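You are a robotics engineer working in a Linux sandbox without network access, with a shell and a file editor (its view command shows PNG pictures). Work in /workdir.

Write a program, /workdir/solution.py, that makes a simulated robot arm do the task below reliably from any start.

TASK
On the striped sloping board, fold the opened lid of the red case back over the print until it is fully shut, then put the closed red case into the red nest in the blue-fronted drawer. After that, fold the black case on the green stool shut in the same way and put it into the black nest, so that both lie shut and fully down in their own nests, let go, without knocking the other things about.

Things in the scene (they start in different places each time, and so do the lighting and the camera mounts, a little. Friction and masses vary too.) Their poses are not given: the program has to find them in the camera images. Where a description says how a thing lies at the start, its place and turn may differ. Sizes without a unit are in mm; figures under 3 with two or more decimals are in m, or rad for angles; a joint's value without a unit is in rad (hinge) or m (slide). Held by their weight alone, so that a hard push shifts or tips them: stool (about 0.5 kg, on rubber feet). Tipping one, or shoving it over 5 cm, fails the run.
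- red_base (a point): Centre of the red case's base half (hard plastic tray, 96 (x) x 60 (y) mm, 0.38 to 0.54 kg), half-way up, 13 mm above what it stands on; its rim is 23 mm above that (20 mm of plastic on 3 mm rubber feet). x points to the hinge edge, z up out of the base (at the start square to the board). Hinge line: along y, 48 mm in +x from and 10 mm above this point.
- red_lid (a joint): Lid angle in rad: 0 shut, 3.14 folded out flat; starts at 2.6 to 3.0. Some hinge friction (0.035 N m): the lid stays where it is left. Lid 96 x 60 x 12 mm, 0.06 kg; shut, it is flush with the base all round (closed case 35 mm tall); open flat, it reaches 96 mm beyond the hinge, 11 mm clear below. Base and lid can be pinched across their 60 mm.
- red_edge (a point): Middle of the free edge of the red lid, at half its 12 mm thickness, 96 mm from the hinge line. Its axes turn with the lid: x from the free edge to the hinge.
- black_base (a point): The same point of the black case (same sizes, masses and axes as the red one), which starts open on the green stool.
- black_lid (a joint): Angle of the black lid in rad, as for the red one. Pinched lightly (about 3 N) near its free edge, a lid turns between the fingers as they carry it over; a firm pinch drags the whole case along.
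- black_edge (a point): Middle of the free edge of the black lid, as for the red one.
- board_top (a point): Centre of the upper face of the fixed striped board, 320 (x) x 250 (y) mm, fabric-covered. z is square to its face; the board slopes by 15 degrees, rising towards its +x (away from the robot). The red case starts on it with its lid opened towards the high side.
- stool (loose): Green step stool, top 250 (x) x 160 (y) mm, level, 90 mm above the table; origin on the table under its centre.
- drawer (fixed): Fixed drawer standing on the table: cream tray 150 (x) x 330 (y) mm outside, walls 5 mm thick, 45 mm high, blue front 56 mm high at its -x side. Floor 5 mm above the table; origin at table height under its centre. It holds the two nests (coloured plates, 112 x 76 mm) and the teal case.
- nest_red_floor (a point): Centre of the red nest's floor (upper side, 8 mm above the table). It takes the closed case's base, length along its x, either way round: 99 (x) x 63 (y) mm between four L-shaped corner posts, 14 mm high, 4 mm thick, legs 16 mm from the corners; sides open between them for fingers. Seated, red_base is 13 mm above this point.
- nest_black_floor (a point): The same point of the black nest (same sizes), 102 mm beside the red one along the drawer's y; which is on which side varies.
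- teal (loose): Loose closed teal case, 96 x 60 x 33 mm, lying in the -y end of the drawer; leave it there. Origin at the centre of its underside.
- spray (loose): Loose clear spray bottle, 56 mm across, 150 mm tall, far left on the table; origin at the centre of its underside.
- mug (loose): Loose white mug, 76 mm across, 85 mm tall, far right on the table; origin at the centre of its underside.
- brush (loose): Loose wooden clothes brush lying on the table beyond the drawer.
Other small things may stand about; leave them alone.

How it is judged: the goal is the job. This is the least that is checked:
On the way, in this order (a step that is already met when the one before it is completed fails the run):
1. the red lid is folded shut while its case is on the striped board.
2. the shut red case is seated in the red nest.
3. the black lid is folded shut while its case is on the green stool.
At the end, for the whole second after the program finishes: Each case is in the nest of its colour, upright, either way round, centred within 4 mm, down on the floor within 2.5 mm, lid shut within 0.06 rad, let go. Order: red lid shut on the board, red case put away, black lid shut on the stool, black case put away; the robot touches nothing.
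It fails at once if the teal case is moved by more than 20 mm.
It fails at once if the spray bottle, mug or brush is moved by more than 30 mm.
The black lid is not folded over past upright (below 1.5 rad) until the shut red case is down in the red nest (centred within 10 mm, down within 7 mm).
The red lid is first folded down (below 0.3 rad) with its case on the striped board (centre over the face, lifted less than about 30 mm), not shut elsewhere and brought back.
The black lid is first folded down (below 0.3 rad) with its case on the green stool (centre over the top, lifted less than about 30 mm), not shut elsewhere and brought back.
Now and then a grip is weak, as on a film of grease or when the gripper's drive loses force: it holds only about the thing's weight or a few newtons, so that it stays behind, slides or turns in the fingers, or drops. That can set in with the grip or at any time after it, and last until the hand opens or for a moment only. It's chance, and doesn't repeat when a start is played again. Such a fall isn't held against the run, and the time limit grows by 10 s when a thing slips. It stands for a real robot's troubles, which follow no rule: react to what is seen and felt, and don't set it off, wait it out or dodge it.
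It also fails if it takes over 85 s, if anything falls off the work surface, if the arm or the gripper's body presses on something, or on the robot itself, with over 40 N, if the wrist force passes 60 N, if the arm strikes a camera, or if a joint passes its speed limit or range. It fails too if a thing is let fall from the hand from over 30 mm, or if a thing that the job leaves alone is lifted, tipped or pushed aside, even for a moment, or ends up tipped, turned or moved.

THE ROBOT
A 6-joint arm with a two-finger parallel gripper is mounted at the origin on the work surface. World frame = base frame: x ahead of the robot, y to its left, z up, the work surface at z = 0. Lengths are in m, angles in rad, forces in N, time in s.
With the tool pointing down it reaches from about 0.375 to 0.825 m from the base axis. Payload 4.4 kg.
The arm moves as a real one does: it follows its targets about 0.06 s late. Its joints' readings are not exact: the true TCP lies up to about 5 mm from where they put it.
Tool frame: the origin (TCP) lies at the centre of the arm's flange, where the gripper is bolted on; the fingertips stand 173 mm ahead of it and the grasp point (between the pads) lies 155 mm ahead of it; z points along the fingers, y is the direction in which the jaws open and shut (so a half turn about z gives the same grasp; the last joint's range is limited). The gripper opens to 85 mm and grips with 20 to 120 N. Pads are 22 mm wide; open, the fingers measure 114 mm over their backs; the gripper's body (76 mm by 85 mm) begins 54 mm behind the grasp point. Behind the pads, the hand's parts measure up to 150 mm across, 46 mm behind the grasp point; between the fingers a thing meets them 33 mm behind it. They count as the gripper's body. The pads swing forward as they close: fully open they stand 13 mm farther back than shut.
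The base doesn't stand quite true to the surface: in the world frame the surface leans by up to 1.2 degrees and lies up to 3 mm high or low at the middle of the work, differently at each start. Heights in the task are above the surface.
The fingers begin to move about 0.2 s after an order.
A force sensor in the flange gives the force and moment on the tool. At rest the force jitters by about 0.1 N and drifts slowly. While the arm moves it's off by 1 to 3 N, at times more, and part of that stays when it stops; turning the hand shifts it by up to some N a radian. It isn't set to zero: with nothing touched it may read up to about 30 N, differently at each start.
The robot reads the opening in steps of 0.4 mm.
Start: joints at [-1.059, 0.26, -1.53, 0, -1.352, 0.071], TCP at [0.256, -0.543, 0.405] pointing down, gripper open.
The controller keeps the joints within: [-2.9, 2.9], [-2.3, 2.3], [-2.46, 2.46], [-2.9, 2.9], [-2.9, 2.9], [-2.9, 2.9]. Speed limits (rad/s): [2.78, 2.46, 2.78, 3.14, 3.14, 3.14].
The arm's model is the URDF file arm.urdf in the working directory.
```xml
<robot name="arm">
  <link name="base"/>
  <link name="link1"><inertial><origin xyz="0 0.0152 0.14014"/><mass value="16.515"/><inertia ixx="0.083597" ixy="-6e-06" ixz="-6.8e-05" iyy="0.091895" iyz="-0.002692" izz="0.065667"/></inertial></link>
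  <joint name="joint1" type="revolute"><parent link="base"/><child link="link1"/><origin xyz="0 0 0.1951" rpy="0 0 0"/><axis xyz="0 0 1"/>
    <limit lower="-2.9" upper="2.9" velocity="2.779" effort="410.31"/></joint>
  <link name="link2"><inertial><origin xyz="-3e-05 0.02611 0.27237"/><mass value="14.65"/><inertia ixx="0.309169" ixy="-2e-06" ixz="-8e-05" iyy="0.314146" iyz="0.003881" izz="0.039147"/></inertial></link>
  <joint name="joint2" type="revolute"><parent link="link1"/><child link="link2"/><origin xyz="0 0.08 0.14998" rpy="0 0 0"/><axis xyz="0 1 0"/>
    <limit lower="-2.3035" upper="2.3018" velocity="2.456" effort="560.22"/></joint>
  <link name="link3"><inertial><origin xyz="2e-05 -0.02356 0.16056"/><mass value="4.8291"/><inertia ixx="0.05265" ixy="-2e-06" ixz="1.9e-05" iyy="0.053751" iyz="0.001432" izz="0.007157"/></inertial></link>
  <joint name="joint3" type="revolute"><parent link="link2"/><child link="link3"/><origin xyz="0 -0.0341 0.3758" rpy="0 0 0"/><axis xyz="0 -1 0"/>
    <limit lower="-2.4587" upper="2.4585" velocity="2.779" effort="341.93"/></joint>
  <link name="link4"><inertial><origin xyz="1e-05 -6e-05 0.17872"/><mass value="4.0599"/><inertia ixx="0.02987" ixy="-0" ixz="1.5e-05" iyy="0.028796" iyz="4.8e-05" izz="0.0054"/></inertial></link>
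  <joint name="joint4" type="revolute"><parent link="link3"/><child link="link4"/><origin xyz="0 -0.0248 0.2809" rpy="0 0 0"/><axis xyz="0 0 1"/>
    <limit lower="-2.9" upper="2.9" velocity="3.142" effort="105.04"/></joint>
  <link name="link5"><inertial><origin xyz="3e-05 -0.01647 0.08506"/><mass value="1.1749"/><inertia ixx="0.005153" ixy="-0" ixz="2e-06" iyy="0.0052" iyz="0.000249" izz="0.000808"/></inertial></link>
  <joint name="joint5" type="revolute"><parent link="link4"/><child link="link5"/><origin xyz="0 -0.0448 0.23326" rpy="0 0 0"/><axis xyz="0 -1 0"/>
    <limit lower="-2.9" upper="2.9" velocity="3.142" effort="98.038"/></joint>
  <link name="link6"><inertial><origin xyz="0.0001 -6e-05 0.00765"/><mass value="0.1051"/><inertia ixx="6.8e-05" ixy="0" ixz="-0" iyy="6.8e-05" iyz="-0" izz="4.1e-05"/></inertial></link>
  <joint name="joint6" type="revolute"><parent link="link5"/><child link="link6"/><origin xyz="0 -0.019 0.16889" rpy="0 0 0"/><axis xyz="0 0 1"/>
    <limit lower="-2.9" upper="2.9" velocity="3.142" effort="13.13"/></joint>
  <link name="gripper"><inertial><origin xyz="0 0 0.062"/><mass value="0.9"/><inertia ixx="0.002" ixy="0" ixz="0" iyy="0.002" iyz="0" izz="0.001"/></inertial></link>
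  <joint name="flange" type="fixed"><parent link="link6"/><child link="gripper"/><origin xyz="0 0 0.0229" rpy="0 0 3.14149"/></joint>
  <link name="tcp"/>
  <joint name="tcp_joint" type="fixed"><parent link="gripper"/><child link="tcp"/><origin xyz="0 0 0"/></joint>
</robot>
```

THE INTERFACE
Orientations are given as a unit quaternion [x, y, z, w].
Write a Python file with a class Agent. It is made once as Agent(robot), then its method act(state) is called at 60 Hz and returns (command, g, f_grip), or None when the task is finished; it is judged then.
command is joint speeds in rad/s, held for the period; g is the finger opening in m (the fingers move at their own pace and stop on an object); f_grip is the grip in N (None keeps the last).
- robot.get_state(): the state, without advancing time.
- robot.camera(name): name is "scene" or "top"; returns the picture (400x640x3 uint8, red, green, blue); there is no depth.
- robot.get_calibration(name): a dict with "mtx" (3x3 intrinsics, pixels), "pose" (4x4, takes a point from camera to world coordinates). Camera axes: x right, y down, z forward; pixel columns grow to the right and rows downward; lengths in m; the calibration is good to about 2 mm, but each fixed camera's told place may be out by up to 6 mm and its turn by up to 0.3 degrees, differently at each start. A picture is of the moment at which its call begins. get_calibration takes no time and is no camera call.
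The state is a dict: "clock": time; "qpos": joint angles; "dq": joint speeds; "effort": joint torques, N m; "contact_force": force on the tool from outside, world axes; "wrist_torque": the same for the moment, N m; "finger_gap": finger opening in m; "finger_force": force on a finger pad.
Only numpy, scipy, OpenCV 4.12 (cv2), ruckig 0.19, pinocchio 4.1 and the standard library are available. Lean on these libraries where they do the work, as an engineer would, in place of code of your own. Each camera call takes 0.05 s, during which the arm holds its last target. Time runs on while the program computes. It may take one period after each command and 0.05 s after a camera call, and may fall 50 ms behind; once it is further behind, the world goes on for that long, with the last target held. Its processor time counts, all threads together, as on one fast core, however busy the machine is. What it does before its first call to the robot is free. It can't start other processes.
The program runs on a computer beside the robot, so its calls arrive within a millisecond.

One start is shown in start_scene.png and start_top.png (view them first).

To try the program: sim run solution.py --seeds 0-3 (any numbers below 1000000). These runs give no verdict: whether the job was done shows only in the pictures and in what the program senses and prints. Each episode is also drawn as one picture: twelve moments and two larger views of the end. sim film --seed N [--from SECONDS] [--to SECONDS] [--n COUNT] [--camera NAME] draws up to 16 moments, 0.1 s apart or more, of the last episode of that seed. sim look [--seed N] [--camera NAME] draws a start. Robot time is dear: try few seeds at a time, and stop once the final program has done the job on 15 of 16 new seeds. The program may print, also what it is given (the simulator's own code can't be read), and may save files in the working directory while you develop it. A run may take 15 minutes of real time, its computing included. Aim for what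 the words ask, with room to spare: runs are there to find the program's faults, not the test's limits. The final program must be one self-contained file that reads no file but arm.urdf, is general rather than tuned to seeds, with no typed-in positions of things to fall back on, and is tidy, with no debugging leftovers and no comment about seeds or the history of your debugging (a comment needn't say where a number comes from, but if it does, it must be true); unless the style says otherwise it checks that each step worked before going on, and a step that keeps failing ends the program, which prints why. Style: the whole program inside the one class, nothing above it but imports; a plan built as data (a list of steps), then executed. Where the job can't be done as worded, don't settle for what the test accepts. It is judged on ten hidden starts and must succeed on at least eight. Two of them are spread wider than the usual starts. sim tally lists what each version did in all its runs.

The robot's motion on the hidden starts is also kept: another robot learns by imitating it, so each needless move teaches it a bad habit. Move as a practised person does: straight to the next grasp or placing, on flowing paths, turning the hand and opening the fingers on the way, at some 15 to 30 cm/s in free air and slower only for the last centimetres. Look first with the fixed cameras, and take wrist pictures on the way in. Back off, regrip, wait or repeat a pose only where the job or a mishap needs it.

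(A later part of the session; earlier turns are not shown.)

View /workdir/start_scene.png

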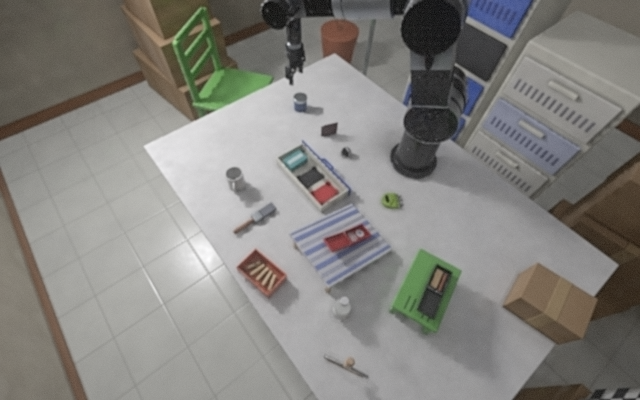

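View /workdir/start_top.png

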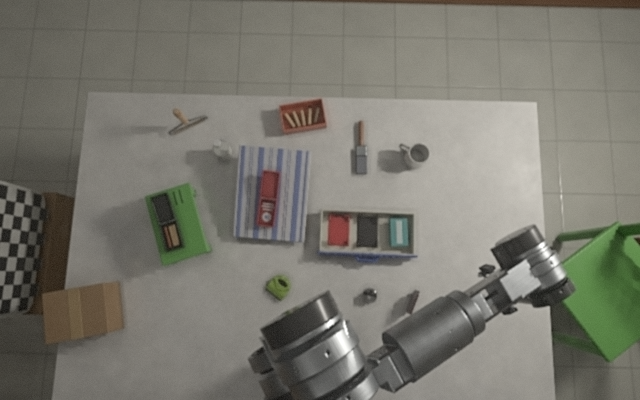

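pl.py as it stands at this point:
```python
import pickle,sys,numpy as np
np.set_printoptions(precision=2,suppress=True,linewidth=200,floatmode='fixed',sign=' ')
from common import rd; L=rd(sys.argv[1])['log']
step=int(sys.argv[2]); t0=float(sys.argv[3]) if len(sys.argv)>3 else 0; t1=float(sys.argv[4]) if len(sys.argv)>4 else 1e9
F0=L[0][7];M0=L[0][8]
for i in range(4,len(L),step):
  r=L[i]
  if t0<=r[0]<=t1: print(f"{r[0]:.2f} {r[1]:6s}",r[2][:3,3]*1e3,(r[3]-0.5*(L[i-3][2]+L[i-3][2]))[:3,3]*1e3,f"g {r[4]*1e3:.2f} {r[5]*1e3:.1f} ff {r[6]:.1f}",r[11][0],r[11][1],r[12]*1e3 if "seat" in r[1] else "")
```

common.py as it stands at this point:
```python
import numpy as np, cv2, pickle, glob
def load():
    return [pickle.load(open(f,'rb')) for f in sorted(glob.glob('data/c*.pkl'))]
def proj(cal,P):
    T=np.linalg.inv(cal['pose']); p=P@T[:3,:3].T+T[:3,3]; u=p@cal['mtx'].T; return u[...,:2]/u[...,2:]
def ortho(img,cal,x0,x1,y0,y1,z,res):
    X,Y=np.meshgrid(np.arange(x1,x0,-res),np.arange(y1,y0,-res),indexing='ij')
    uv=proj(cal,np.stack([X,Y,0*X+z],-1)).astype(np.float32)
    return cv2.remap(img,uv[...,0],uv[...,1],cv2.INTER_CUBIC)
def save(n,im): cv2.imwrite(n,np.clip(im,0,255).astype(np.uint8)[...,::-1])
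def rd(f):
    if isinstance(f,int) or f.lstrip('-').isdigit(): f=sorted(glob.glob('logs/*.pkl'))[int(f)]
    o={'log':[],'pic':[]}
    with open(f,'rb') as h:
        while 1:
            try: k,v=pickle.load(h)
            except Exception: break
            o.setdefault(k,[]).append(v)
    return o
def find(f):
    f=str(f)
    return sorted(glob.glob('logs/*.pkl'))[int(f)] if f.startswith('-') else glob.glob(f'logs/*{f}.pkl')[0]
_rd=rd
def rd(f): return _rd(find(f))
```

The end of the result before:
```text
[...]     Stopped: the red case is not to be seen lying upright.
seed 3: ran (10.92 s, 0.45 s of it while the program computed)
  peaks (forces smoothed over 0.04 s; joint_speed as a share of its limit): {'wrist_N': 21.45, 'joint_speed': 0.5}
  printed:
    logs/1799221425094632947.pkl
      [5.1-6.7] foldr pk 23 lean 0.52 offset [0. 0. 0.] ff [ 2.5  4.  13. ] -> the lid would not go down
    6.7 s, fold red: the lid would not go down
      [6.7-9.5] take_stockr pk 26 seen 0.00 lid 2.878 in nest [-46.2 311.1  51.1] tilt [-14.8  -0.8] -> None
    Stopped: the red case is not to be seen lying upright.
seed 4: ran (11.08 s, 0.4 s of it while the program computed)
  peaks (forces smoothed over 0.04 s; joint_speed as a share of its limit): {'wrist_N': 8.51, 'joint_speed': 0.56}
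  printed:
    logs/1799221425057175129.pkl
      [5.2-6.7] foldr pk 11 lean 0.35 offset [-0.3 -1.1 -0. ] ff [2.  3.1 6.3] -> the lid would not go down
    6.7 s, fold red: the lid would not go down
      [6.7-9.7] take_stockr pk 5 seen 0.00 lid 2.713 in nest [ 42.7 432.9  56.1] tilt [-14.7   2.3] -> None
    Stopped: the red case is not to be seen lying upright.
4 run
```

```bash
cd /workdir; python3 pl.py 655545 3 4.5 6.3;echo; python3 pl.py 632947 3 5.1 6.8; sim film --seed 2 --from 4.7 --to 6.4 --n 12
```

```text
4.53 pinchr [590.59 -22.12 143.09] [ 0.29 -0.03  0.37] g 59.94 71.6 ff 0.0 [ 0.11  0.06 -0.07] [ 0.00  0.00  0.01] 
4.58 pinchr [590.09 -23.80 142.99] [ 0.29 -0.06  0.38] g 59.94 68.5 ff 0.2 [ 0.22 -0.04  0.49] [-0.06  0.01  0.03] 
4.62 pinchr [589.59 -25.47 142.90] [ 0.45  0.95  0.28] g 59.94 65.4 ff 0.1 [ 0.28 -0.24  0.27] [-0.03  0.01  0.02] 
4.67 pinchr [589.09 -27.11 142.80] [ 0.29  1.35 -0.04] g 59.94 62.3 ff 0.0 [ 0.14  0.30  0.11] [ 0.01  0.00 -0.01] 
4.72 pinchr [589.09 -27.11 142.80] [ 0.12  1.31 -0.32] g 59.94 60.0 ff 0.7 [-0.18 -0.40  0.07] [ 0.02  0.05  0.00] 
4.78 foldr  [589.03 -27.10 142.89] [ 0.13  0.45 -0.57] g 59.94 60.0 ff 4.6 [-0.59  2.52 -1.21] [ 0.54  0.11 -0.32] 
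4.83 foldr  [588.74 -27.04 143.32] [ 0.15  0.09 -0.53] g 59.94 60.0 ff 4.4 [-0.91  2.30 -2.39] [ 0.39  0.04 -0.24] 
4.88 foldr  [587.94 -26.86 144.51] [ 0.30 -0.03 -0.51] g 59.94 60.0 ff 4.1 [-0.79  1.34 -2.98] [ 0.17  0.01 -0.17] 
4.92 foldr  [586.40 -26.53 146.65] [ 0.56 -0.18 -0.72] g 59.94 60.0 ff 4.1 [-1.01  1.05 -3.60] [ 0.07 -0.11 -0.16] 
4.97 foldr  [583.99 -25.98 149.73] [ 0.96 -0.43 -1.12] g 59.94 60.0 ff 4.7 [-0.49  1.12 -3.89] [ 0.10 -0.23 -0.23] 
5.03 foldr  [580.77 -25.23 153.42] [ 1.33 -0.83 -1.46] g 59.94 60.0 ff 5.4 [ 1.24  0.77 -3.59] [ 0.12 -0.35 -0.26] 
5.08 foldr  [577.24 -24.37 156.99] [ 1.27 -1.13 -1.32] g 59.94 60.0 ff 5.2 [ 0.67  0.74 -2.92] [ 0.05 -0.30 -0.19] 
5.12 foldr  [573.72 -23.50 160.13] [ 1.33 -1.20 -0.92] g 59.94 60.0 ff 4.9 [ 1.13  0.05 -2.68] [ 0.05 -0.31 -0.18] 
5.17 foldr  [570.11 -22.58 162.99] [ 0.80 -0.97 -0.26] g 59.94 60.0 ff 3.5 [-0.29  0.06 -1.87] [ 0.02 -0.17 -0.10] 
5.22 foldr  [566.43 -21.62 165.57] [ 2.35 -0.65 -1.32] g 59.94 60.0 ff 1.8 [ 0.15  0.34 -3.08] [ 0.00 -0.10 -0.01] 
5.28 foldr  [562.88 -20.68 167.77] [ 3.18 -1.19 -2.77] g 59.94 60.0 ff 2.3 [ 3.50 -0.31  0.88] [ 0.09 -0.20 -0.07] 
5.33 foldr  [559.28 -19.71 169.75] [ 2.12 -1.27 -3.53] g 59.94 60.0 ff 2.7 [ 2.19  0.07 -0.44] [ 0.16 -0.13 -0.06] 
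5.38 foldr  [555.58 -18.70 171.52] [ 0.45 -1.06 -3.30] g 59.94 60.0 ff 2.5 [ 0.42  0.70 -2.11] [ 0.10 -0.11 -0.06] 
5.42 foldr  [551.80 -17.66 173.08] [-0.37 -0.87 -2.24] g 59.94 60.0 ff 2.5 [-0.47  1.21 -2.57] [ 0.08 -0.03 -0.07] 
5.47 foldr  [547.95 -16.57 174.44] [-0.25 -0.82 -0.85] g 59.94 60.0 ff 1.9 [-0.77  0.01 -2.81] [ 0.08  0.19  0.01] 
5.53 foldr  [544.05 -15.46 175.58] [ 0.37 -0.81  0.41] g 59.94 60.0 ff 1.8 [-1.70  0.07 -2.42] [ 0.04  0.23  0.01] 
5.58 foldr  [540.10 -14.33 176.50] [ 1.03 -0.83  1.23] g 59.94 60.0 ff 1.9 [-1.07  0.59 -1.79] [ 0.01  0.27  0.04] 
5.62 foldr  [536.16 -13.18 177.16] [ 1.39 -0.83  1.57] g 59.94 60.0 ff 2.0 [-0.43 -0.02 -1.67] [-0.01  0.30  0.05] 
5.67 foldr  [532.19 -11.99 177.19] [ 1.51 -0.87  1.54] g 59.94 60.0 ff 2.1 [ 0.35 -0.77 -1.81] [-0.06  0.22  0.05] 
5.72 foldr  [528.21 -10.78 176.98] [ 1.55 -0.87  1.46] g 59.94 60.0 ff 2.1 [ 1.29 -0.86 -0.94] [-0.03  0.21  0.03] 
5.78 foldr  [524.12  -9.52 176.53] [ 1.36 -0.86  1.18] g 59.94 60.0 ff 2.0 [ 0.96 -0.95 -0.74] [-0.01  0.24  0.02] 
5.83 foldr  [520.05  -8.25 175.85] [ 0.93 -0.87  1.14] g 59.94 60.0 ff 2.5 [ 0.13 -2.23  3.82] [-0.33  0.23 -0.03] 
5.88 foldr  [516.11  -7.01 174.94] [ 0.26 -0.88  1.36] g 59.94 60.0 ff 2.7 [-0.25 -2.28  3.95] [-0.15  0.20 -0.03] 
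5.92 foldr  [511.99  -5.70 173.73] [-0.40 -0.85  1.84] g 59.94 60.0 ff 2.5 [-0.39 -1.70  2.43] [-0.06  0.26 -0.05] 
5.97 foldr  [507.28  -4.18 172.00] [ 0.01 -0.99  2.76] g 59.94 60.0 ff 2.0 [-1.58 -0.40 -0.23] [-0.03  0.39 -0.04] 
6.03 foldr  [502.22  -2.51 169.69] [ 3.12 -1.69  4.15] g 59.94 60.0 ff 2.4 [ 0.88 -1.91  2.68] [-0.25  0.23 -0.04] 
6.08 foldr  [500.49  -1.96 169.87] [ 4.67 -1.66  5.17] g 59.94 60.0 ff 4.8 [-1.23 -4.22  7.84] [-0.77  0.37 -0.10] 
6.12 foldr  [505.29  -3.62 175.86] [ 2.54 -0.94  3.25] g 59.94 60.0 ff 5.0 [-1.99 -3.33  7.58] [-0.71  0.46 -0.08] 
6.17 take_stockr [506.89  -4.18 177.85] [-3.96  0.30 -2.84] g 69.00 60.0 ff 2.5 [-1.01  0.70 -3.38] [ 0.20  0.43  0.00] 
6.22 take_stockr [506.89  -4.18 177.85] [-2.66  0.31 -1.81] g 69.00 60.0 ff 2.1 [-1.23 -0.33 -3.14] [ 0.04  0.57 -0.00] 
6.28 take_stockr [506.89  -4.18 177.85] [ 1.59  0.23  1.21] g 69.00 60.0 ff 4.4 [-0.24 -0.99 -2.60] [ 0.03  0.58  0.06] 

5.12 foldr  [ 545.12  128.12  126.00] [ 0.31  0.10  0.36] g 59.94 60.0 ff 7.9 [ 1.38  0.76  1.10] [ 0.23 -0.10 -0.20] 
5.17 foldr  [ 544.97  128.13  126.31] [ 0.32  0.12  0.32] g 59.94 60.0 ff 8.3 [ 1.29  0.94  0.68] [ 0.27 -0.11 -0.21] 
5.22 foldr  [ 544.47  128.15  127.30] [ 0.48  0.09  0.01] g 59.94 60.0 ff 8.3 [ 1.26  0.91  0.69] [ 0.27 -0.11 -0.21] 
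5.27 foldr  [ 543.43  128.20  129.25] [ 0.78  0.06 -0.71] g 59.94 60.0 ff 8.3 [ 1.08  1.16 -1.14] [ 0.24 -0.19 -0.25] 
5.32 foldr  [ 541.66  128.30  132.30] [ 1.13 -0.03 -1.56] g 59.94 60.0 ff 8.2 [ 1.40  0.96 -2.25] [ 0.17 -0.34 -0.27] 
5.37 foldr  [ 539.07  128.45  136.29] [ 0.91 -0.20 -1.99] g 59.94 60.0 ff 7.9 [ 1.60  1.09 -2.63] [ 0.14 -0.37 -0.24] 
5.42 foldr  [ 535.71  128.67  140.80] [ 0.91 -0.36 -2.22] g 59.94 60.0 ff 7.8 [ 0.88  1.27 -2.72] [ 0.18 -0.33 -0.26] 
5.47 foldr  [ 531.87  128.94  145.23] [ 1.14 -0.52 -2.11] g 59.94 60.0 ff 7.8 [ 0.78  1.30 -2.77] [ 0.18 -0.33 -0.26] 
5.52 foldr  [ 528.08  129.22  149.02] [ 1.42 -0.65 -1.52] g 59.94 60.0 ff 7.6 [ 0.39  1.06 -2.85] [ 0.17 -0.29 -0.24] 
5.57 foldr  [ 524.45  129.51  152.22] [ 1.63 -0.32 -0.61] g 59.94 60.0 ff 6.6 [ 1.35  0.69 -1.80] [ 0.10 -0.30 -0.16] 
5.62 foldr  [ 520.75  129.81  155.10] [ 1.27 -0.31  0.35] g 59.94 60.0 ff 6.0 [ 1.71  0.41 -1.96] [ 0.08 -0.34 -0.15] 
5.67 foldr  [ 516.93  130.13  157.73] [ 2.05  0.22 -0.18] g 59.94 60.0 ff 4.5 [ 1.63  0.22 -0.67] [-0.10 -0.23  0.03] 
5.72 foldr  [ 513.24  130.45  159.97] [ 3.05  0.04 -1.73] g 59.94 60.0 ff 4.5 [ 2.59  1.28 -1.22] [ 0.06 -0.41 -0.13] 
5.77 foldr  [ 509.53  130.78  161.96] [ 2.14 -0.31 -2.68] g 59.94 60.0 ff 4.3 [ 2.06  0.56 -1.78] [ 0.03 -0.30 -0.08] 
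5.82 foldr  [ 505.73  131.13  163.75] [ 0.47 -0.51 -2.67] g 59.94 60.0 ff 3.9 [ 1.08  0.14 -2.59] [ 0.01 -0.18 -0.05] 
5.87 foldr  [ 501.83  131.49  165.33] [-0.41 -0.56 -1.86] g 59.94 60.0 ff 3.8 [ 0.69  0.59 -2.10] [ 0.02 -0.13 -0.04] 
5.92 foldr  [ 497.85  131.86  166.70] [-0.28 -0.44 -0.68] g 59.94 60.0 ff 3.7 [-0.39  0.43 -2.25] [-0.03 -0.02 -0.01] 
5.97 foldr  [ 493.81  132.25  167.86] [ 0.25 -0.30  0.48] g 59.94 60.0 ff 3.7 [-0.22 -0.02 -2.63] [-0.18  0.21  0.08] 
6.02 foldr  [ 489.72  132.65  168.79] [ 0.80 -0.15  1.25] g 59.94 60.0 ff 3.7 [-0.63 -0.63 -2.92] [-0.20  0.24  0.09] 
6.07 foldr  [ 485.59  133.06  169.51] [ 1.29 -0.06  1.59] g 59.94 60.0 ff 3.7 [ 1.10 -0.87 -1.17] [-0.11  0.04  0.03] 
6.12 foldr  [ 481.41  133.50  169.59] [ 1.48  0.03  1.58] g 59.94 60.0 ff 3.6 [ 1.66 -0.62 -1.34] [-0.01  0.04  0.01] 
6.17 foldr  [ 477.26  133.94  169.39] [ 1.44  0.03  1.56] g 59.94 60.0 ff 3.5 [ 1.21 -0.48 -1.53] [ 0.01  0.08  0.01] 
6.22 foldr  [ 473.02  134.39  168.96] [ 1.23 -0.01  1.35] g 59.94 60.0 ff 3.5 [ 0.41 -0.41 -1.70] [ 0.06  0.22 -0.01] 
6.27 foldr  [ 468.75  134.86  168.27] [ 0.81 -0.06  1.25] g 59.94 60.0 ff 3.5 [ 0.56  0.64 -1.99] [ 0.08  0.22 -0.01] 
6.32 foldr  [ 464.64  135.32  167.37] [ 0.21 -0.17  1.35] g 59.94 60.0 ff 3.4 [ 0.28  0.42 -2.08] [ 0.08  0.25 -0.02] 
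6.37 foldr  [ 460.37  135.80  166.18] [-0.38 -0.41  1.70] g 59.94 60.0 ff 3.4 [ 0.06  0.68 -2.54] [ 0.07  0.35  0.00] 
6.42 foldr  [ 455.51  136.36  164.48] [-0.18 -0.57  2.38] g 59.94 60.0 ff 3.4 [-1.89  0.11 -4.15] [ 0.03  0.69  0.01] 
6.47 foldr  [ 450.23  136.97  162.19] [ 3.29 -0.47  3.85] g 59.94 60.0 ff 3.6 [ 2.06 -0.96 -1.34] [-0.13  0.18  0.03] 
6.52 foldr  [ 445.03  137.60  159.42] [ 5.01  0.07  4.79] g 59.94 60.0 ff 3.8 [ 1.30 -0.88 -1.48] [-0.14  0.21  0.01] 
6.57 foldr  [ 440.07  138.21  156.24] [ 5.54  0.65  5.06] g 59.94 60.0 ff 3.3 [ 1.24 -0.16 -1.34] [-0.08  0.25  0.02] 
6.62 foldr  [ 435.38  138.81  152.67] [ 5.19  0.74  4.37] g 59.94 60.0 ff 3.0 [ 1.28 -1.15  2.49] [-0.24  0.19 -0.01] 
6.67 foldr  [ 436.96  139.04  155.03] [ 4.36  0.38  3.10] g 59.94 60.0 ff 7.8 [  1.93   0.50  12.86] [ 0.22 -0.19  0.02] 
6.72 foldr  [ 441.56  139.11  160.46] [-0.95  0.04 -2.54] g 59.94 60.0 ff 13.0 [  0.86   8.60  21.24] [ 2.04 -0.46  0.19] 
6.77 take_stockr [ 441.56  139.11  160.46] [-5.56 -0.68 -7.20] g 69.00 60.0 ff 9.1 [-0.05  1.36 -4.19] [ 0.32  0.47 -0.06] 
picture: /workdir/pics/part_1_2.png
```

View /workdir/pics/part_1_2.png

```bash
cd /workdir; python3 -c "
from common import *
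rows=[]
for f in ('766307','655545','632947','175129'):
  P=rd(f)['pic']; o=[]
  for n in ('top','scene'):
   for p in (P[0],P[-1]):
    c=proj(dict(mtx=p[4][n][0],pose=p[4][n][1]),np.array([0.52,0.1,0.08])).astype(int); o.append(cv2.resize(p[2][n][c[1]-55:c[1]+55,c[0]-55:c[0]+55],None,fx=4,fy=4,interpolation=cv2.INTER_CUBIC)*1.2)
  rows.append(np.hstack(o))
save('t.png',np.vstack(rows))"
```

View /workdir/t.png

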